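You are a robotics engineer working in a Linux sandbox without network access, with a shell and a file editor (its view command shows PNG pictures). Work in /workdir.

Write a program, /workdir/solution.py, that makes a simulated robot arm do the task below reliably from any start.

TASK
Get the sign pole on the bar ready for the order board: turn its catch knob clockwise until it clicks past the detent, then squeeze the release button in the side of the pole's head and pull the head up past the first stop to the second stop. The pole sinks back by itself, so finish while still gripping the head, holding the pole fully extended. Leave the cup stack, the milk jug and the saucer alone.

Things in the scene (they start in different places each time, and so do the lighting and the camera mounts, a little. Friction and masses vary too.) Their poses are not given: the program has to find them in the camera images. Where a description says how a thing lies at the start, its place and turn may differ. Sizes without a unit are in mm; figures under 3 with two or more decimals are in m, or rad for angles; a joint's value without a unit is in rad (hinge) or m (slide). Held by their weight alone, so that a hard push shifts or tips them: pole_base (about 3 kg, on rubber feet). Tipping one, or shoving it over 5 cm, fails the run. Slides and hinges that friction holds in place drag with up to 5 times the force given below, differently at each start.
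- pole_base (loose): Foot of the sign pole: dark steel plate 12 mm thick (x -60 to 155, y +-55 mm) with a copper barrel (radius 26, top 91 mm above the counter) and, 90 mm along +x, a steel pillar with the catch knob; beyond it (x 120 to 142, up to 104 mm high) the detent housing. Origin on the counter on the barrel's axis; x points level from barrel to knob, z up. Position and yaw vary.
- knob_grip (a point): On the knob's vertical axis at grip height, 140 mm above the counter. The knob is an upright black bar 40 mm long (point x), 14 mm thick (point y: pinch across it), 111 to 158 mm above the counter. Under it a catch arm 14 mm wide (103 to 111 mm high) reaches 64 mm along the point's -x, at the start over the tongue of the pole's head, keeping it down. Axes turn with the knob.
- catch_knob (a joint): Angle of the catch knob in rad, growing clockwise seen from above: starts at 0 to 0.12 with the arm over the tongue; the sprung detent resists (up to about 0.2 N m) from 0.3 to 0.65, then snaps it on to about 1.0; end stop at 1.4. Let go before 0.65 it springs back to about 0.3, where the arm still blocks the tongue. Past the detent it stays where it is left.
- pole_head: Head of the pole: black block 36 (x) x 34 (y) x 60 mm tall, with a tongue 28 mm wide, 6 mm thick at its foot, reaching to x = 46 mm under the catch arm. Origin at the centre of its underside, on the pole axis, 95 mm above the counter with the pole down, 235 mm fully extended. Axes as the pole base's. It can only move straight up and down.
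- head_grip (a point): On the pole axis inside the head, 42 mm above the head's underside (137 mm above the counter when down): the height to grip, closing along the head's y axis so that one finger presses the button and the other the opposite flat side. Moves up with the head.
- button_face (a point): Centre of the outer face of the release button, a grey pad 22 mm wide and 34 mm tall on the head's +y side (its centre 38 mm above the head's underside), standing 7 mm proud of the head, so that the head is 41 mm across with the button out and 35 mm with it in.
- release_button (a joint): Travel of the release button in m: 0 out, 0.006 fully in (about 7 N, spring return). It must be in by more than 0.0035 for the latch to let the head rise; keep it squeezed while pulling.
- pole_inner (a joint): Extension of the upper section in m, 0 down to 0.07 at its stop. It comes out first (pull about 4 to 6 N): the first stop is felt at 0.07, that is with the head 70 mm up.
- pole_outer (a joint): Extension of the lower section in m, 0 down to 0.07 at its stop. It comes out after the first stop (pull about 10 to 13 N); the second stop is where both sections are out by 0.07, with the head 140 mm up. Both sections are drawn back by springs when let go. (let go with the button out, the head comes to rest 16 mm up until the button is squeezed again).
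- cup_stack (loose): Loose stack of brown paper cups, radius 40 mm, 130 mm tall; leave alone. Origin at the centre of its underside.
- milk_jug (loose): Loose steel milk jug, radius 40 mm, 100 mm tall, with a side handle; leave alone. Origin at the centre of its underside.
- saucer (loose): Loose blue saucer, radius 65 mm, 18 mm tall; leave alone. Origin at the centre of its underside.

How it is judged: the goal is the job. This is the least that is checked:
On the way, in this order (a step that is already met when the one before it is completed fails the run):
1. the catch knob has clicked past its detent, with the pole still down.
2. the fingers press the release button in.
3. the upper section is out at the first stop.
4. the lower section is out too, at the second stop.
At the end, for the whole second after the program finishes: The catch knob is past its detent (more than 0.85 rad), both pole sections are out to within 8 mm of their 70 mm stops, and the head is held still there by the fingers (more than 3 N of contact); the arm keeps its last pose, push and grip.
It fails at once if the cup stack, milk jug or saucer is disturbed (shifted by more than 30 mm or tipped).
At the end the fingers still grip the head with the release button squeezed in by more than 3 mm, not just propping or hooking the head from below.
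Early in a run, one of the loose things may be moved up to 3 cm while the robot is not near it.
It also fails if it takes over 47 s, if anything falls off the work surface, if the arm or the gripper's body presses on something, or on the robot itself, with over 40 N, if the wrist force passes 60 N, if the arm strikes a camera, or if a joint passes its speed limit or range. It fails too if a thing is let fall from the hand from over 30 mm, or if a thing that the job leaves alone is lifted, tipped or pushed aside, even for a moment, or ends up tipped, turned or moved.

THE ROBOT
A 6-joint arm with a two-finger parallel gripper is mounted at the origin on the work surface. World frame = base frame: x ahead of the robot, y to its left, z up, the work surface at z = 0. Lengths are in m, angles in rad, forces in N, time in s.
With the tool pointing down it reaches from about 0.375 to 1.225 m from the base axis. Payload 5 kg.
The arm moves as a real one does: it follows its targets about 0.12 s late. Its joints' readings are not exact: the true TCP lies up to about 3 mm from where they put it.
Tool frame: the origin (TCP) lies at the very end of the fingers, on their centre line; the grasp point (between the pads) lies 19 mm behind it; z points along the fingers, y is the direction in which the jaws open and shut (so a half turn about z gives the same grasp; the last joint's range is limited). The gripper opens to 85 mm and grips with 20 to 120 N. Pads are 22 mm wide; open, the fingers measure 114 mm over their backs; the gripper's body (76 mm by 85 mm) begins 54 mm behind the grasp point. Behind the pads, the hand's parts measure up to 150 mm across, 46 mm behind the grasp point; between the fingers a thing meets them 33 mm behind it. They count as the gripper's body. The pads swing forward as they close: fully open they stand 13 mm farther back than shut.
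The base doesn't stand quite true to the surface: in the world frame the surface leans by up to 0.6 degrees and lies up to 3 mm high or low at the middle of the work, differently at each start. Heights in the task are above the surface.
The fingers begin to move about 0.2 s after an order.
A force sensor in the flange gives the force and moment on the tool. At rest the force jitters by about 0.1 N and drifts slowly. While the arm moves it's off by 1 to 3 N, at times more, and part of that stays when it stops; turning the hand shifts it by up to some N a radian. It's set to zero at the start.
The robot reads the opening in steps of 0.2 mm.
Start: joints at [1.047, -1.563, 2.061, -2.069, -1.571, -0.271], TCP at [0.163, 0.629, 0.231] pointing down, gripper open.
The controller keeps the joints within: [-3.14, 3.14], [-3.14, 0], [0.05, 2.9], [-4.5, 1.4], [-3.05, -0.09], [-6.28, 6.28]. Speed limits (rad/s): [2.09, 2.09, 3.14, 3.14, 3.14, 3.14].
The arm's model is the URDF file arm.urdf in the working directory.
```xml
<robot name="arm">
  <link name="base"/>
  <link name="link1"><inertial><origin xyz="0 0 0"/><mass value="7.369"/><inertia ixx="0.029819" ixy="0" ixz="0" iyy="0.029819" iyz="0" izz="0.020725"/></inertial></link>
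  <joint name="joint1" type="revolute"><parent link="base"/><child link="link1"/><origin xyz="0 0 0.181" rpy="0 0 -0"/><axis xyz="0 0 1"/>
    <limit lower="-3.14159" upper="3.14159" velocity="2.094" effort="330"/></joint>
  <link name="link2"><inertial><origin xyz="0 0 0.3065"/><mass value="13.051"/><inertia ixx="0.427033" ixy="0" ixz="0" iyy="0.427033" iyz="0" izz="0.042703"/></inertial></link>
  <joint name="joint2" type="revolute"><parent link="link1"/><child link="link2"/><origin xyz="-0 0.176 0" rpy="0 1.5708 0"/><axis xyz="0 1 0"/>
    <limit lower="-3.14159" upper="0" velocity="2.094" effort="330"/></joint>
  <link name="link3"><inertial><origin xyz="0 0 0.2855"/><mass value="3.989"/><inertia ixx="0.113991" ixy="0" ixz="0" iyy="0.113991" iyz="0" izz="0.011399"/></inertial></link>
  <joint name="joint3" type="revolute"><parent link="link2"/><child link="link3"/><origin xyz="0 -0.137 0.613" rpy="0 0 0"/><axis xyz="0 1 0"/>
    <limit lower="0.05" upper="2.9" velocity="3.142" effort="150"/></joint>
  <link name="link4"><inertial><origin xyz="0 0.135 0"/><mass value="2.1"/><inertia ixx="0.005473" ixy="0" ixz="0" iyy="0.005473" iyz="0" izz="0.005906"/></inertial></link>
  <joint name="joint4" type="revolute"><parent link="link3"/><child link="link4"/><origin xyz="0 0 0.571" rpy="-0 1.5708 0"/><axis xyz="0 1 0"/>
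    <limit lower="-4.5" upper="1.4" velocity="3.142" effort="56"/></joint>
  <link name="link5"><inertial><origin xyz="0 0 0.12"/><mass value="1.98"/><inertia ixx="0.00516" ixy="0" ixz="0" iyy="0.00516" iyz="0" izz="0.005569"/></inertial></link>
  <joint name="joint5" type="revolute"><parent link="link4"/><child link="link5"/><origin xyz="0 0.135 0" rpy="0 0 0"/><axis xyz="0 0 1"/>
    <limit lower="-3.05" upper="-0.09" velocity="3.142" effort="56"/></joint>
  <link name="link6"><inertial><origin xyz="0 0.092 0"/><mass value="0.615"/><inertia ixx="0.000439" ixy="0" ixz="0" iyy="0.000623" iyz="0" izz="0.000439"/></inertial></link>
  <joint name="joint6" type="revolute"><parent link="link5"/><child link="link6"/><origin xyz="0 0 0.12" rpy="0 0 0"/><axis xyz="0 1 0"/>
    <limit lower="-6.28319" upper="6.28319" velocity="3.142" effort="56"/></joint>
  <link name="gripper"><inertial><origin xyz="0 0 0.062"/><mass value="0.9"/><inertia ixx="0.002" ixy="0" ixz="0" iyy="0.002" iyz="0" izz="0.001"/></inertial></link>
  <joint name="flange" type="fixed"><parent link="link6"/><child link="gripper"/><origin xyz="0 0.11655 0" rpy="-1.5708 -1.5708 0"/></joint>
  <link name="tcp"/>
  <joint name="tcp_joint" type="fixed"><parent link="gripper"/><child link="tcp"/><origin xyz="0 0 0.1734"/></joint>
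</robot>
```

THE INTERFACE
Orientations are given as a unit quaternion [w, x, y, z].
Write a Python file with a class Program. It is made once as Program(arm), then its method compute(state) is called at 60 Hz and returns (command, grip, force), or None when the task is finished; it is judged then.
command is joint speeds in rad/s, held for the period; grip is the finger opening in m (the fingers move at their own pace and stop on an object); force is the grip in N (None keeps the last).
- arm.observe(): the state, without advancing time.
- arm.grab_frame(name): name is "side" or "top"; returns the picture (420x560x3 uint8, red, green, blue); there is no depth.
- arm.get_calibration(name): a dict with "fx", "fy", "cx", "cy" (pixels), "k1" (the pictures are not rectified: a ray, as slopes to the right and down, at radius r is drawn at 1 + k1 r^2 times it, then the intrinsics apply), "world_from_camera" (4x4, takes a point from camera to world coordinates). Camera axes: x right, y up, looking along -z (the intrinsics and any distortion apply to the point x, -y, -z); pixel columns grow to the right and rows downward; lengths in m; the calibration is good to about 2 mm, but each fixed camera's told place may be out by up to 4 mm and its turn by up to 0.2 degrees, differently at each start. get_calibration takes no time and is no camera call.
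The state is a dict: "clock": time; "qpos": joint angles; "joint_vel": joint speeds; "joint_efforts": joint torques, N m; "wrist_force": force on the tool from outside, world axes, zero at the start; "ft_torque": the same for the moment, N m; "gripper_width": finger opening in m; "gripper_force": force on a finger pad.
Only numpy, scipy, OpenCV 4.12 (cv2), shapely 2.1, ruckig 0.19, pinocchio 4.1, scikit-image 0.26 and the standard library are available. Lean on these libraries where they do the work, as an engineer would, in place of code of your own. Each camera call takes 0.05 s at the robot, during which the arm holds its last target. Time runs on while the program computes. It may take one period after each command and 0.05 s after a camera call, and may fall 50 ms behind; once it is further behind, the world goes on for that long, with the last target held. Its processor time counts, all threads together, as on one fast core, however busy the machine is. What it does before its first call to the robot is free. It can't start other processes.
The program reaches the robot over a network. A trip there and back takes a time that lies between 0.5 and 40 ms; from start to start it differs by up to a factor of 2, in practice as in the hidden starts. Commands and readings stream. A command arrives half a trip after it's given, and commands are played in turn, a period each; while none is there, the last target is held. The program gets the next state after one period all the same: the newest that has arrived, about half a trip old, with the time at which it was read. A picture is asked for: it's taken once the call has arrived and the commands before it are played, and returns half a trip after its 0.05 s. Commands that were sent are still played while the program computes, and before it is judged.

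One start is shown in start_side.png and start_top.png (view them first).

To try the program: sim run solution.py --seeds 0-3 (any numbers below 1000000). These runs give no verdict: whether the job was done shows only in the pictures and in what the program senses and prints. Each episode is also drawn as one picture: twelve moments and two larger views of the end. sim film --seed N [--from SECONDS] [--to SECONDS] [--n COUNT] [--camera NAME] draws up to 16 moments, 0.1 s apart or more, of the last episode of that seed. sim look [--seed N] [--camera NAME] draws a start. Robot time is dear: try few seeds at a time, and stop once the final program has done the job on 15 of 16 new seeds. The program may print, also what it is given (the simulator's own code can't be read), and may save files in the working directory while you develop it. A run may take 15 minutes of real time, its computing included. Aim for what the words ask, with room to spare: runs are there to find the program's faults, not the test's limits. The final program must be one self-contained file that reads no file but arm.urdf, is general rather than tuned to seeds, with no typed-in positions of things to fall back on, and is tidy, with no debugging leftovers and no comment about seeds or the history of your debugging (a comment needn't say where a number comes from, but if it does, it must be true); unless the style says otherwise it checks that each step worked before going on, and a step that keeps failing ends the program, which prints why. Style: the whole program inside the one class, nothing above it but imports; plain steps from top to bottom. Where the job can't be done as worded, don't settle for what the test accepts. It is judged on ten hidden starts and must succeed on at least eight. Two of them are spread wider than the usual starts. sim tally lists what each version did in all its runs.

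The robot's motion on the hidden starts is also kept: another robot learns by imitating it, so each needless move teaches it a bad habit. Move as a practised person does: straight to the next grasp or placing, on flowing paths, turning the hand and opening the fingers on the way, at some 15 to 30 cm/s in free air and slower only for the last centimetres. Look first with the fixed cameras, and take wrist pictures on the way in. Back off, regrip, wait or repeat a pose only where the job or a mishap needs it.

View /workdir/start_side.png

View /workdir/start_top.png

```bash
cd /workdir; ls -la; cat arm.urdf | head -50; sim --help; nproc; python3 -c "import matplotlib; print(matplotlib.__version__)"
```

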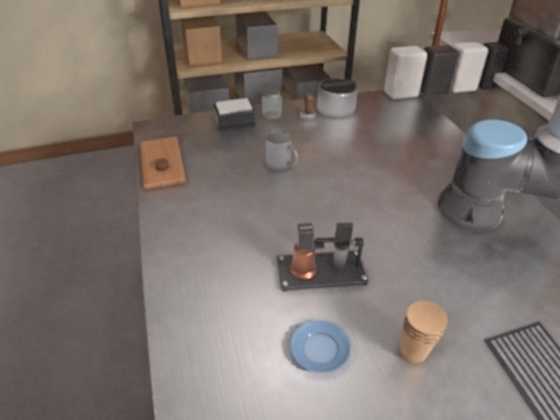

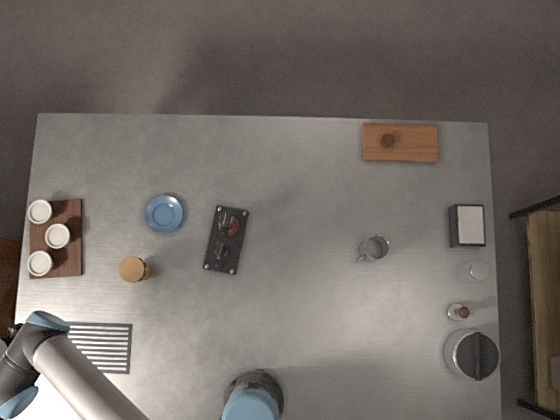

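```text
total 604
drwxr-xr-x  3 agent agent   4096 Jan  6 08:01 .
drwxr-xr-x 23 root  root    4096 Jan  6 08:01 ..
-rw-r--r--  1 agent agent   2861 Jan  1  1970 arm.urdf
drwxr-xr-x  2 agent agent   4096 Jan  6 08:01 pics
-rw-r--r--  1 agent agent 281475 Jan  1  1970 start_side.png
-rw-r--r--  1 agent agent 315996 Jan  1  1970 start_top.png
<robot name="arm">
  <link name="base"/>
  <link name="link1"><inertial><origin xyz="0 0 0"/><mass value="7.369"/><inertia ixx="0.029819" ixy="0" ixz="0" iyy="0.029819" iyz="0" izz="0.020725"/></inertial></link>
  <joint name="joint1" type="revolute"><parent link="base"/><child link="link1"/><origin xyz="0 0 0.181" rpy="0 0 -0"/><axis xyz="0 0 1"/>
    <limit lower="-3.14159" upper="3.14159" velocity="2.094" effort="330"/></joint>
  <link name="link2"><inertial><origin xyz="0 0 0.3065"/><mass value="13.051"/><inertia ixx="0.427033" ixy="0" ixz="0" iyy="0.427033" iyz="0" izz="0.042703"/></inertial></link>
  <joint name="joint2" type="revolute"><parent link="link1"/><child link="link2"/><origin xyz="-0 0.176 0" rpy="0 1.5708 0"/><axis xyz="0 1 0"/>
    <limit lower="-3.14159" upper="0" velocity="2.094" effort="330"/></joint>
  <link name="link3"><inertial><origin xyz="0 0 0.2855"/><mass value="3.989"/><inertia ixx="0.113991" ixy="0" ixz="0" iyy="0.113991" iyz="0" izz="0.011399"/></inertial></link>
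  <joint name="joint3" type="revolute"><parent link="link2"/><child link="link3"/><origin xyz="0 -0.137 0.613" rpy="0 0 0"/><axis xyz="0 1 0"/>
    <limit lower="0.05" upper="2.9" velocity="3.142" effort="150"/></joint>
  <link name="link4"><inertial><origin xyz="0 0.135 0"/><mass value="2.1"/><inertia ixx="0.005473" ixy="0" ixz="0" iyy="0.005473" iyz="0" izz="0.005906"/></inertial></link>
  <joint name="joint4" type="revolute"><parent link="link3"/><child link="link4"/><origin xyz="0 0 0.571" rpy="-0 1.5708 0"/><axis xyz="0 1 0"/>
    <limit lower="-4.5" upper="1.4" velocity="3.142" effort="56"/></joint>
  <link name="link5"><inertial><origin xyz="0 0 0.12"/><mass value="1.98"/><inertia ixx="0.00516" ixy="0" ixz="0" iyy="0.00516" iyz="0" izz="0.005569"/></inertial></link>
  <joint name="joint5" type="revolute"><parent link="link4"/><child link="link5"/><origin xyz="0 0.135 0" rpy="0 0 0"/><axis xyz="0 0 1"/>
    <limit lower="-3.05" upper="-0.09" velocity="3.142" effort="56"/></joint>
  <link name="link6"><inertial><origin xyz="0 0.092 0"/><mass value="0.615"/><inertia ixx="0.000439" ixy="0" ixz="0" iyy="0.000623" iyz="0" izz="0.000439"/></inertial></link>
  <joint name="joint6" type="revolute"><parent link="link5"/><child link="link6"/><origin xyz="0 0 0.12" rpy="0 0 0"/><axis xyz="0 1 0"/>
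    <limit lower="-6.28319" upper="6.28319" velocity="3.142" effort="56"/></joint>
  <link name="gripper"><inertial><origin xyz="0 0 0.062"/><mass value="0.9"/><inertia ixx="0.002" ixy="0" ixz="0" iyy="0.002" iyz="0" izz="0.001"/></inertial></link>
  <joint name="flange" type="fixed"><parent link="link6"/><child link="gripper"/><origin xyz="0 0.11655 0" rpy="-1.5708 -1.5708 0"/></joint>
  <link name="tcp"/>
  <joint name="tcp_joint" type="fixed"><parent link="gripper"/><child link="tcp"/><origin xyz="0 0 0.1734"/></joint>
</robot>usage: sim [-h] {run,look,film,tally} ...

positional arguments:
  {run,look,film,tally}

options:
  -h, --help            show this help message and exit
4
Traceback (most recent call last):
  File "<string>", line 1, in <module>
    import matplotlib; print(matplotlib.__version__)
    ^^^^^^^^^^^^^^^^^
ModuleNotFoundError: No module named 'matplotlib'
```

```bash
cd /workdir; sim run --help; sim look --help; sim film --help; sim tally; ls pics; python3 -c "
import cv2
for n,(x,y) in dict(side=(320,255),top=(228,240)).items():
    im=cv2.imread(f'start_{n}.png'); print(im.shape)
    cv2.imwrite(f'/tmp/z_{n}.png',cv2.resize(im[y-55:y+55,x-60:x+60],None,fx=8,fy=8,interpolation=cv2.INTER_CUBIC))
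"
```

View /tmp/z_side.png

View /tmp/z_top.png

```text
usage: sim run [-h] [--seeds SEEDS] [--film] program

positional arguments:
  program

options:
  -h, --help     show this help message and exit
  --seeds SEEDS
  --film
usage: sim look [-h] [--seed SEED] [--camera CAMERA]

options:
  -h, --help       show this help message and exit
  --seed SEED
  --camera CAMERA
usage: sim film [-h] [--seed SEED] [--from START] [--to STOP] [--n N]
                [--camera CAMERA]

options:
  -h, --help       show this help message and exit
  --seed SEED
  --from START
  --to STOP
  --n N
  --camera CAMERA
no runs yet
(420, 560, 3)
(420, 560, 3)
```

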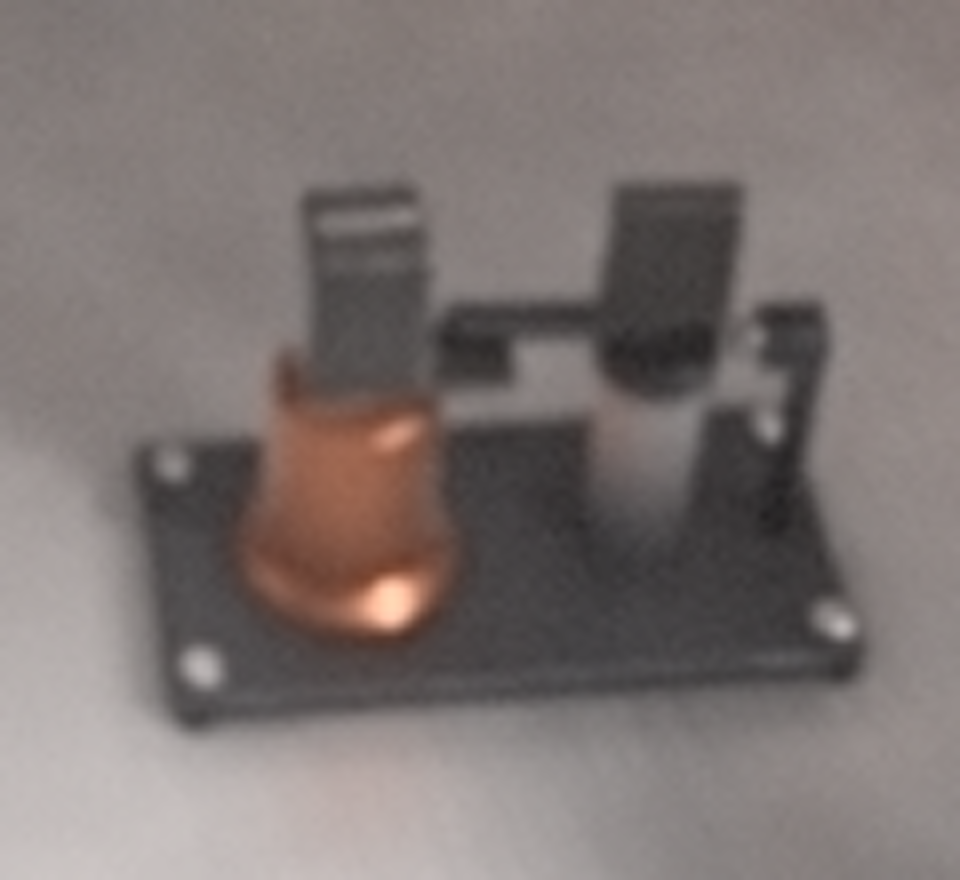

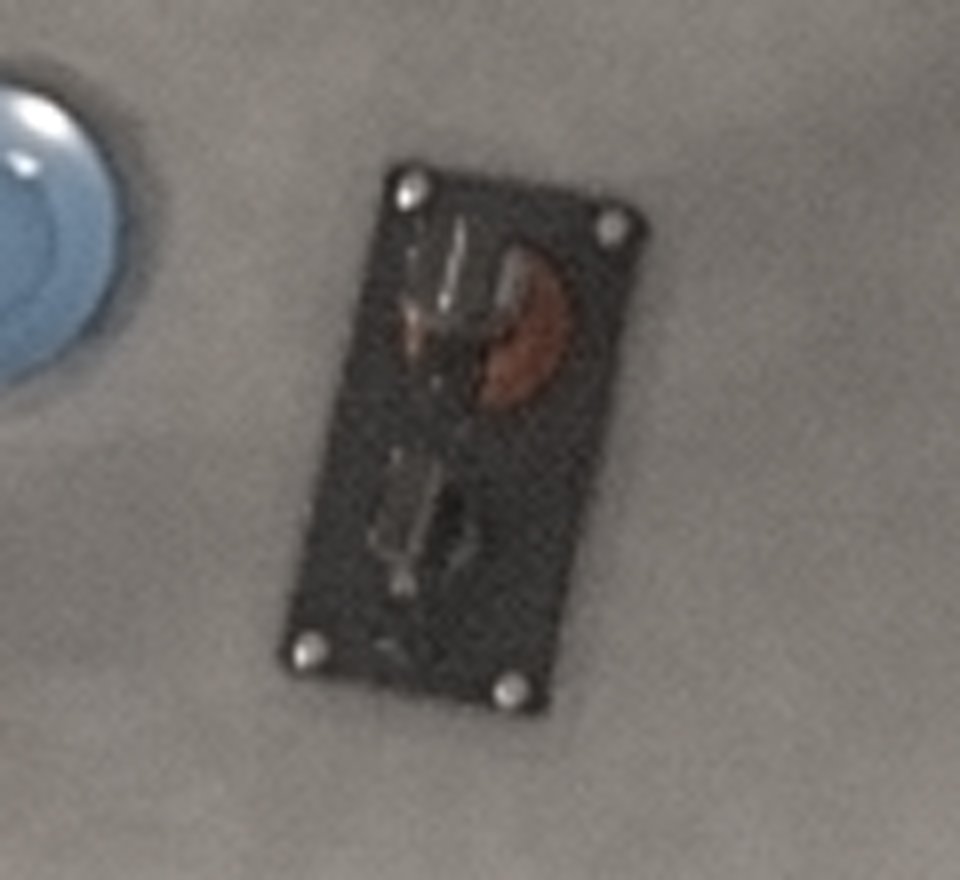

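```bash
cd /workdir; mkdir -p data; cat > snap.py <<'E'
import numpy as np, pickle, time
class Program:
    def __init__(s, arm):
        s.arm=arm
    def compute(s, st):
        d={n:(s.arm.grab_frame(n), s.arm.get_calibration(n)) for n in ('side','top')}
        d['state']=st
        pickle.dump(d,open('data/snap_%d.pkl'%(time.time()*1000),'wb'))
        print(st, d['side'][1], d['top'][1])
        return None
E
time sim run snap.py --seeds 0-1; time sim look --seed 2; ls pics data
```

```text
seed 0: ran (1.42 s)
  peaks (forces smoothed over 0.04 s; joint_speed as a share of its limit): {'wrist_N': 0.03, 'joint_speed': 0.0}
  printed:
    {'clock': 0.0, 'qpos': array([ 1.04699153, -1.56330448,  2.06121605, -2.06879679, -1.57079985,
           -0.27102192]), 'joint_vel': array([ 6.80842745e-04, -2.75057996e-04, -1.20833548e-03, -4.95079131e-04,
           -9.89165151e-04, -9.25878442e-05]), 'joint_efforts': array([ 5.19750383e-02, -4.27127631e+01, -4.13063069e+01, -4.13784600e+00,
           -1.33514519e-02,  1.45578100e-02]), 'wrist_force': array([0., 0., 0.]), 'ft_torque': array([-5.97018728e-05, -8.40024424e-04,  5.08139510e-04]), 'gripper_force': 0.0, 'gripper_width': 0.08532300000000001} {'fx': 443.5596712879823, 'fy': 443.5596712879823, 'cx': 274.01043427330217, 'cy': 208.12849601656458, 'k1': -0.11380820637565568, 'world_from_camera': array([[-0.96559578, -0.15478245,  0.20896696,  0.84851864],
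           [ 0.25949083, -0.62605896,  0.73533304,  0.78706184],
           [ 0.01700899,  0.76425949,  0.64468451,  0.84429385],
           [ 0.        ,  0.        ,  0.        ,  1.        ]])} {'fx': 478.5934372313072, 'fy': 478.5934372313072, 'cx': 273.4608469208371, 'cy': 213.84845564486224, 'k1': -0.08283950549350944, 'world_from_camera': array([[-0.00587266,  0.98255009, -0.18590546,  0.32887549],
           [-0.99997225, -0.0066222 , -0.00341116, -0.05804275],
           [-0.00458274,  0.18588027,  0.98256171,  1.57989312],
           [ 0.        ,  0.        ,  0.        ,  1.        ]])}
seed 1: ran (1.42 s)
  peaks (forces smoothed over 0.04 s; joint_speed as a share of its limit): {'wrist_N': 0.03, 'joint_speed': 0.0}
  printed:
    {'clock': 0.0, 'qpos': array([ 1.0470018 , -1.56329508,  2.06120177, -2.06880703, -1.57079708,
           -0.27099484]), 'joint_vel': array([-5.85161683e-05,  3.14430681e-04, -2.18874689e-04, -4.65214555e-04,
            2.18712861e-03,  4.75738967e-04]), 'joint_efforts': array([-4.23936382e-01, -4.20606189e+01, -4.14977431e+01, -4.15143069e+00,
            1.87261618e-02,  3.40066979e-02]), 'wrist_force': array([0., 0., 0.]), 'ft_torque': array([0.00973636, 0.00649053, 0.00366877]), 'gripper_force': 0.0, 'gripper_width': 0.08532300000000001} {'fx': 443.5596712879823, 'fy': 443.5596712879823, 'cx': 274.01043427330217, 'cy': 208.12849601656458, 'k1': -0.11380820637565568, 'world_from_camera': array([[-0.95709194, -0.19388965,  0.21536441,  0.85492349],
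           [ 0.28962088, -0.61504547,  0.73337495,  0.80675131],
           [-0.00973491,  0.76428128,  0.64480955,  0.84854548],
           [ 0.        ,  0.        ,  0.        ,  1.        ]])} {'fx': 478.5934372313072, 'fy': 478.5934372313072, 'cx': 273.4608469208371, 'cy': 213.84845564486224, 'k1': -0.08283950549350944, 'world_from_camera': array([[-1.99234288e-02,  9.82765597e-01, -1.83779320e-01,
             3.26831705e-01],
           [-9.99794933e-01, -2.02504949e-02,  9.71456976e-05,
            -3.85538348e-02],
           [-3.62615074e-03,  1.83743568e-01,  9.82967523e-01,
             1.60208215e+00],
           [ 0.00000000e+00,  0.00000000e+00,  0.00000000e+00,
             1.00000000e+00]])}
2 run
picture: /workdir/pics/look_1.png
data:
snap_1799222501081.pkl
snap_1799222501349.pkl

pics:
look_1.png

real	0m3.556s
user	0m0.040s
sys	0m0.000s

real	0m1.846s
user	0m0.031s
sys	0m0.008s
```

View /workdir/pics/look_1.png

```bash
cd /workdir; ls -R . | head -30; python3 -c "
import cv2; print(cv2.imread('pics/look_1.png').shape)"; sim look --seed 3 --camera top; sim tally
```

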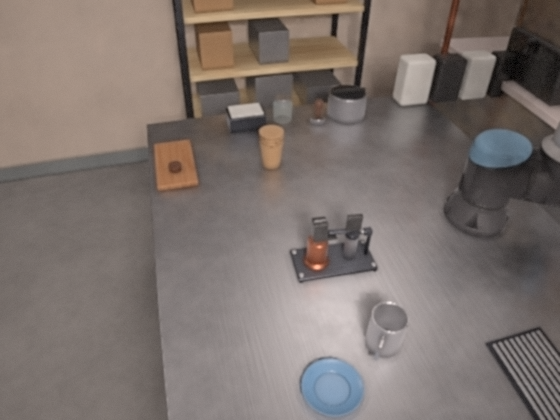

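```text
.:
arm.urdf
data
pics
snap.py
start_side.png
start_top.png

./data:
snap_1799222501081.pkl
snap_1799222501349.pkl

./pics:
look_1.png
(420, 560, 3)
picture: /workdir/pics/look_2.png
version 1, snap.py: 2 runs, on seeds 0-1; peak wrist force 0 N, highest fall 0 mm, largest shift of a thing to be left alone 0 mm
The program as it stands hasn't run.
```

```bash
cd /workdir; mkdir -p looks; for s in $(seq 0 23); do for c in top side; do p=$(sim look --seed $s --camera $c | grep picture | cut -d' ' -f2); cp $p looks/${c}_$s.png; done; done; python3 -c "
import cv2,numpy as np
for c in ('top','side'):
    ims=[cv2.imread(f'looks/{c}_{s}.png') for s in range(24)]
    ims=[i[90:400,90:440] if c=='top' else i[100:410,130:480] for i in ims]
    cv2.imwrite(f'/tmp/m_{c}.png',np.vstack([np.hstack(ims[r*6:r*6+6]) for r in range(4)]))
"
```

View /tmp/m_top.png

View /tmp/m_side.png

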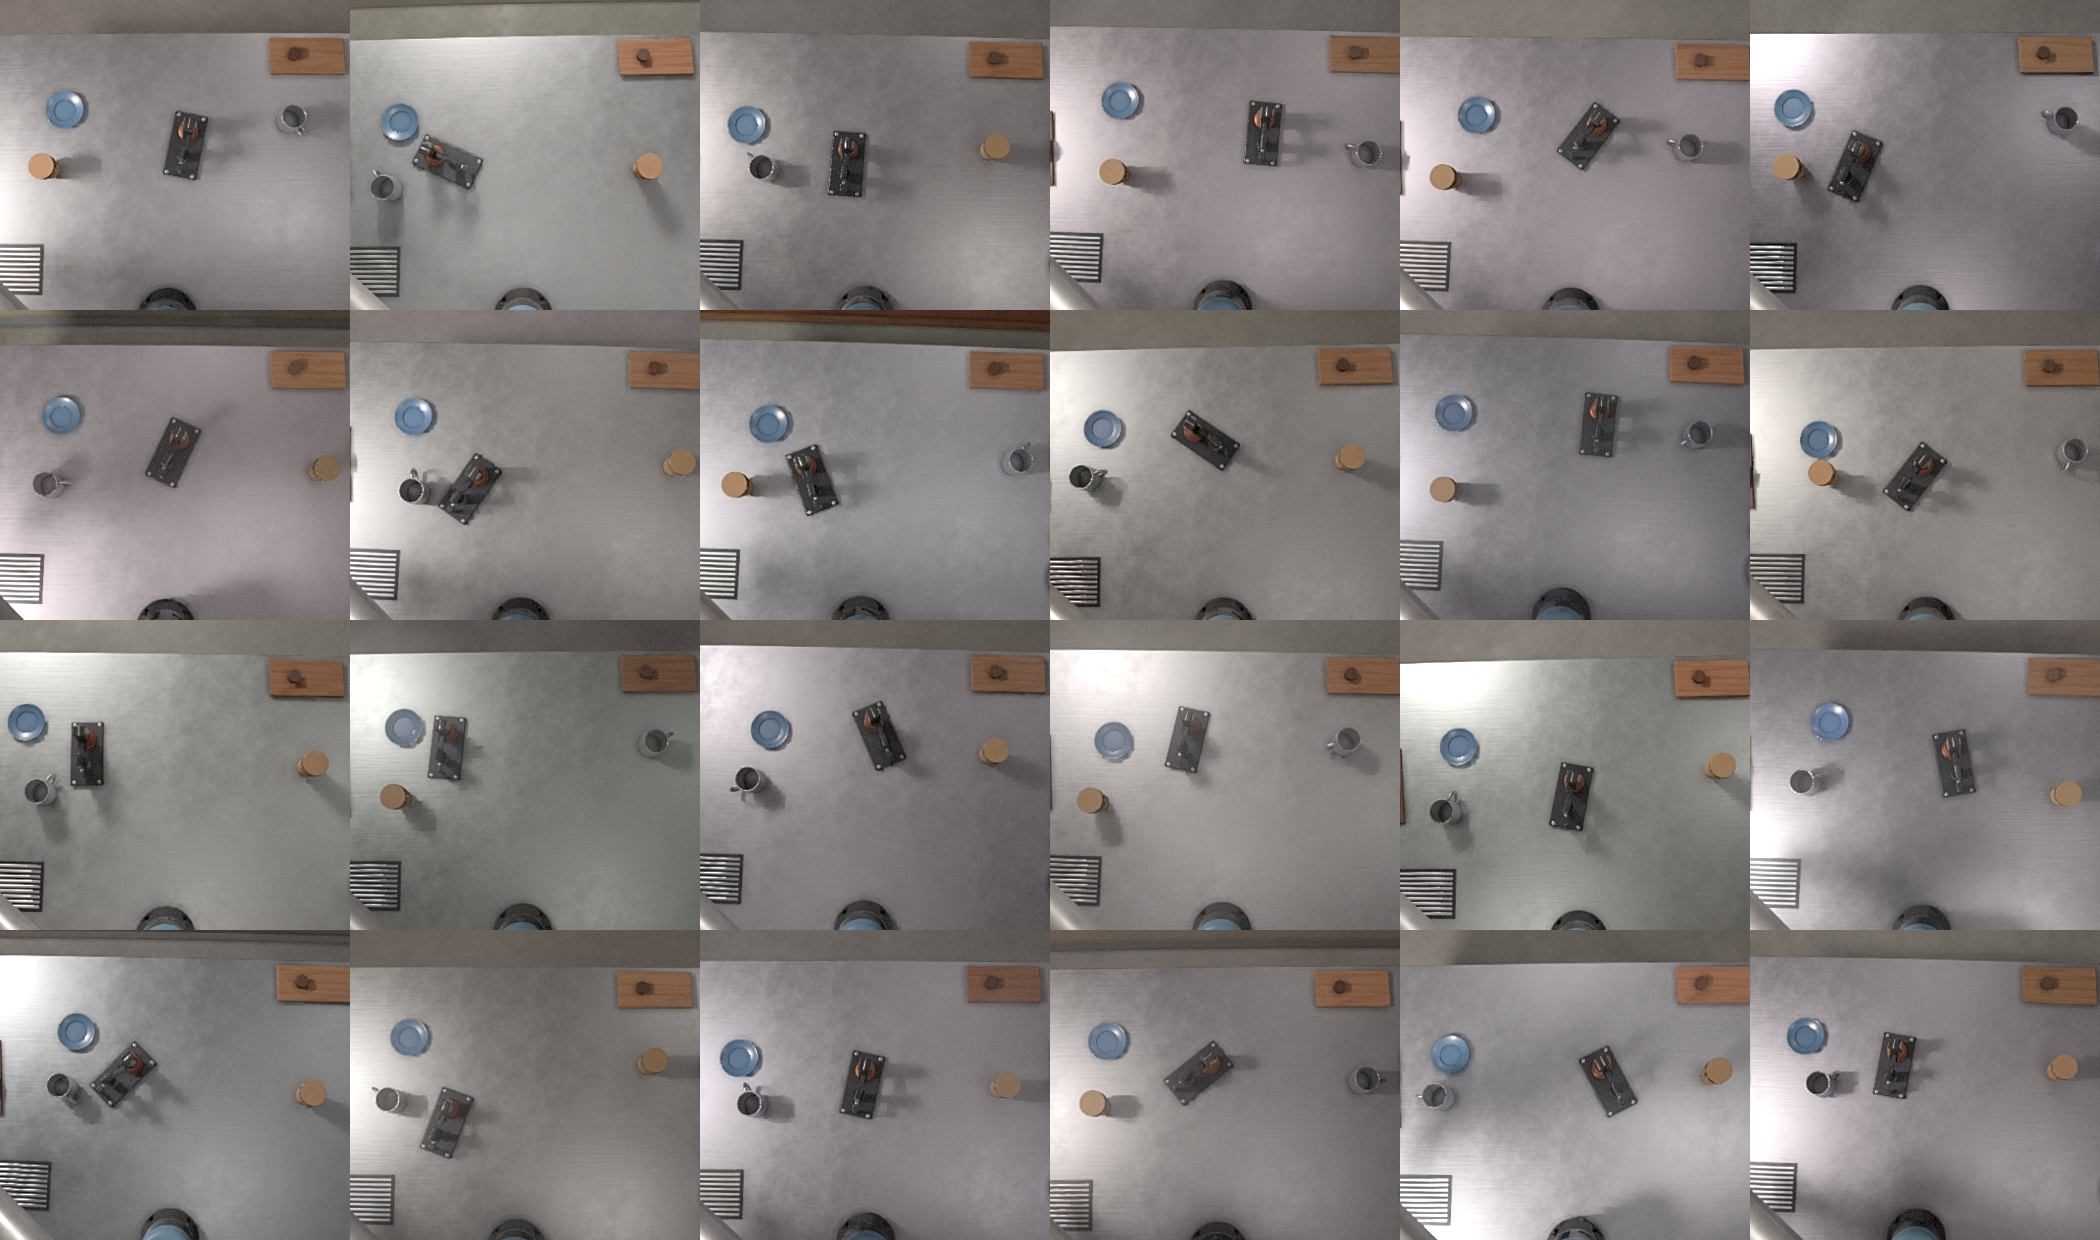

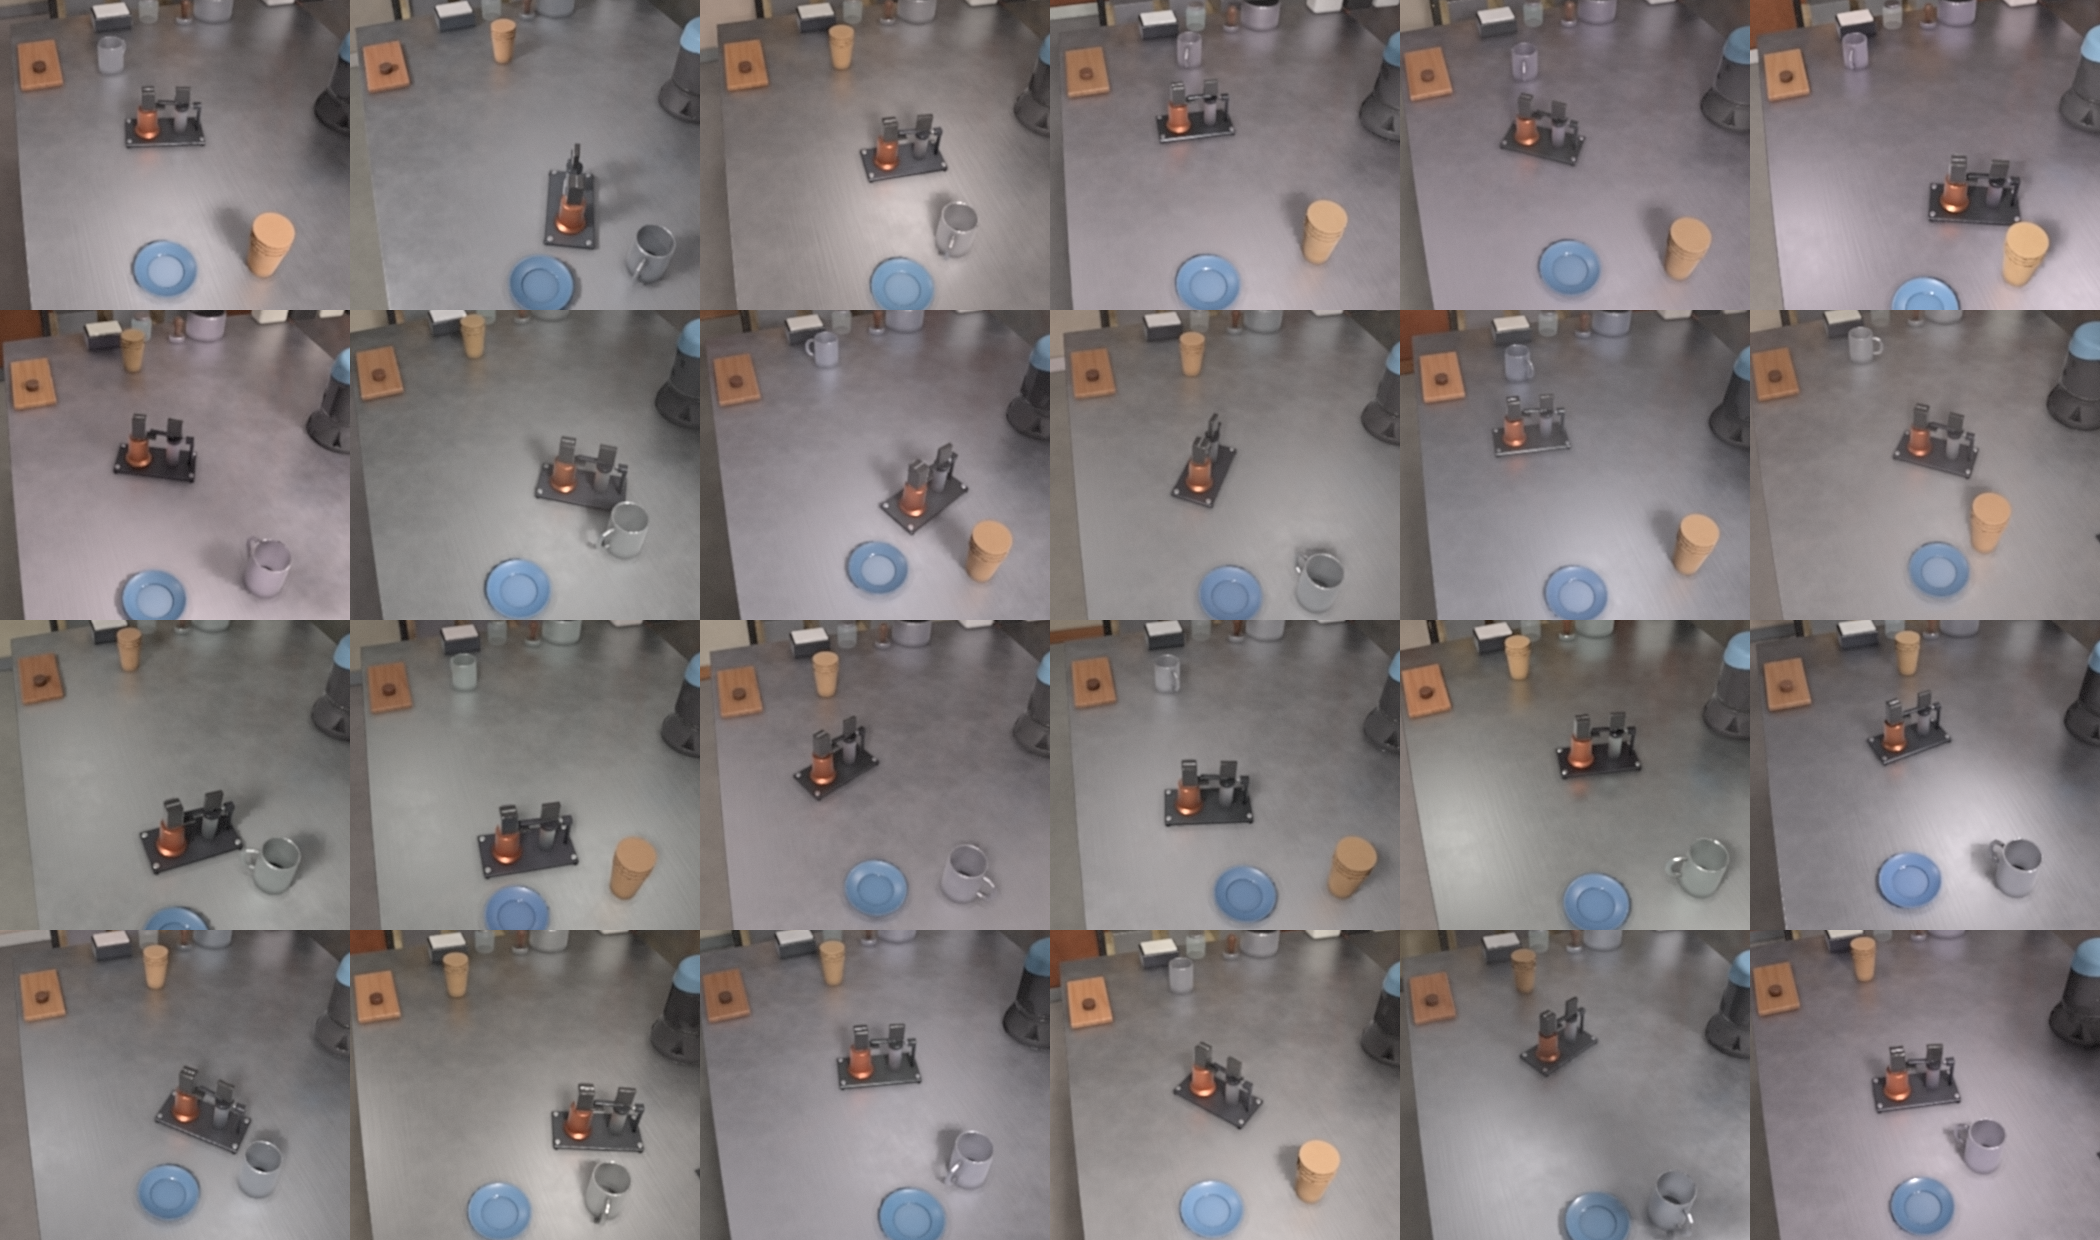

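```bash
cd /workdir; cat > vis.py <<'E'
import numpy as np, cv2, time
from scipy import ndimage
from scipy.optimize import least_squares
import shapely
class V:
    PLATE = (-0.060, 0.155, -0.055, 0.055, 0.0, 0.012)
    HEAD = (-0.018, 0.018, -0.017, 0.017, 0.095, 0.155)
    KNOB = (0.070, 0.110, -0.007, 0.007, 0.111, 0.158)
    @staticmethod
    def project(cal, points):
        T = np.asarray(cal["world_from_camera"])
        p = (points - T[:3, 3]) @ T[:3, :3]
        ray = p[..., :2] * [1, -1] / -p[..., 2:]
        ray = ray * (1 + cal["k1"] * (ray ** 2).sum(-1, keepdims=True))
        return ray * [cal["fx"], cal["fy"]] + [cal["cx"], cal["cy"]]
    @staticmethod
    def place(pose, points):
        c, s = np.cos(pose[2]), np.sin(pose[2])
        return np.asarray(points) @ np.array([[c, s, 0], [-s, c, 0], [0, 0, 1]]) + [pose[0], pose[1], 0]
E
cat > t1.py <<'E'
from vis import *
import pickle,glob
out=[]
for f in sorted(glob.glob('data/snap*')):
    d=pickle.load(open(f,'rb')); row=[]
    for n in ('top','side'):
        im,cal=d[n]
        X,Y=np.meshgrid(np.arange(0.4,0.9,.0007),np.arange(-0.15,.35,.0007))
        uv=V.project(cal,np.dstack([X,Y,X*0+.012])).astype(np.float32)
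        row.append(cv2.remap(im,uv[...,0],uv[...,1],cv2.INTER_CUBIC)[::-1,:,::-1])
    out.append(np.hstack(row))
cv2.imwrite('/tmp/r.png',np.vstack(out))
E
python3 t1.py
```

View /tmp/r.png

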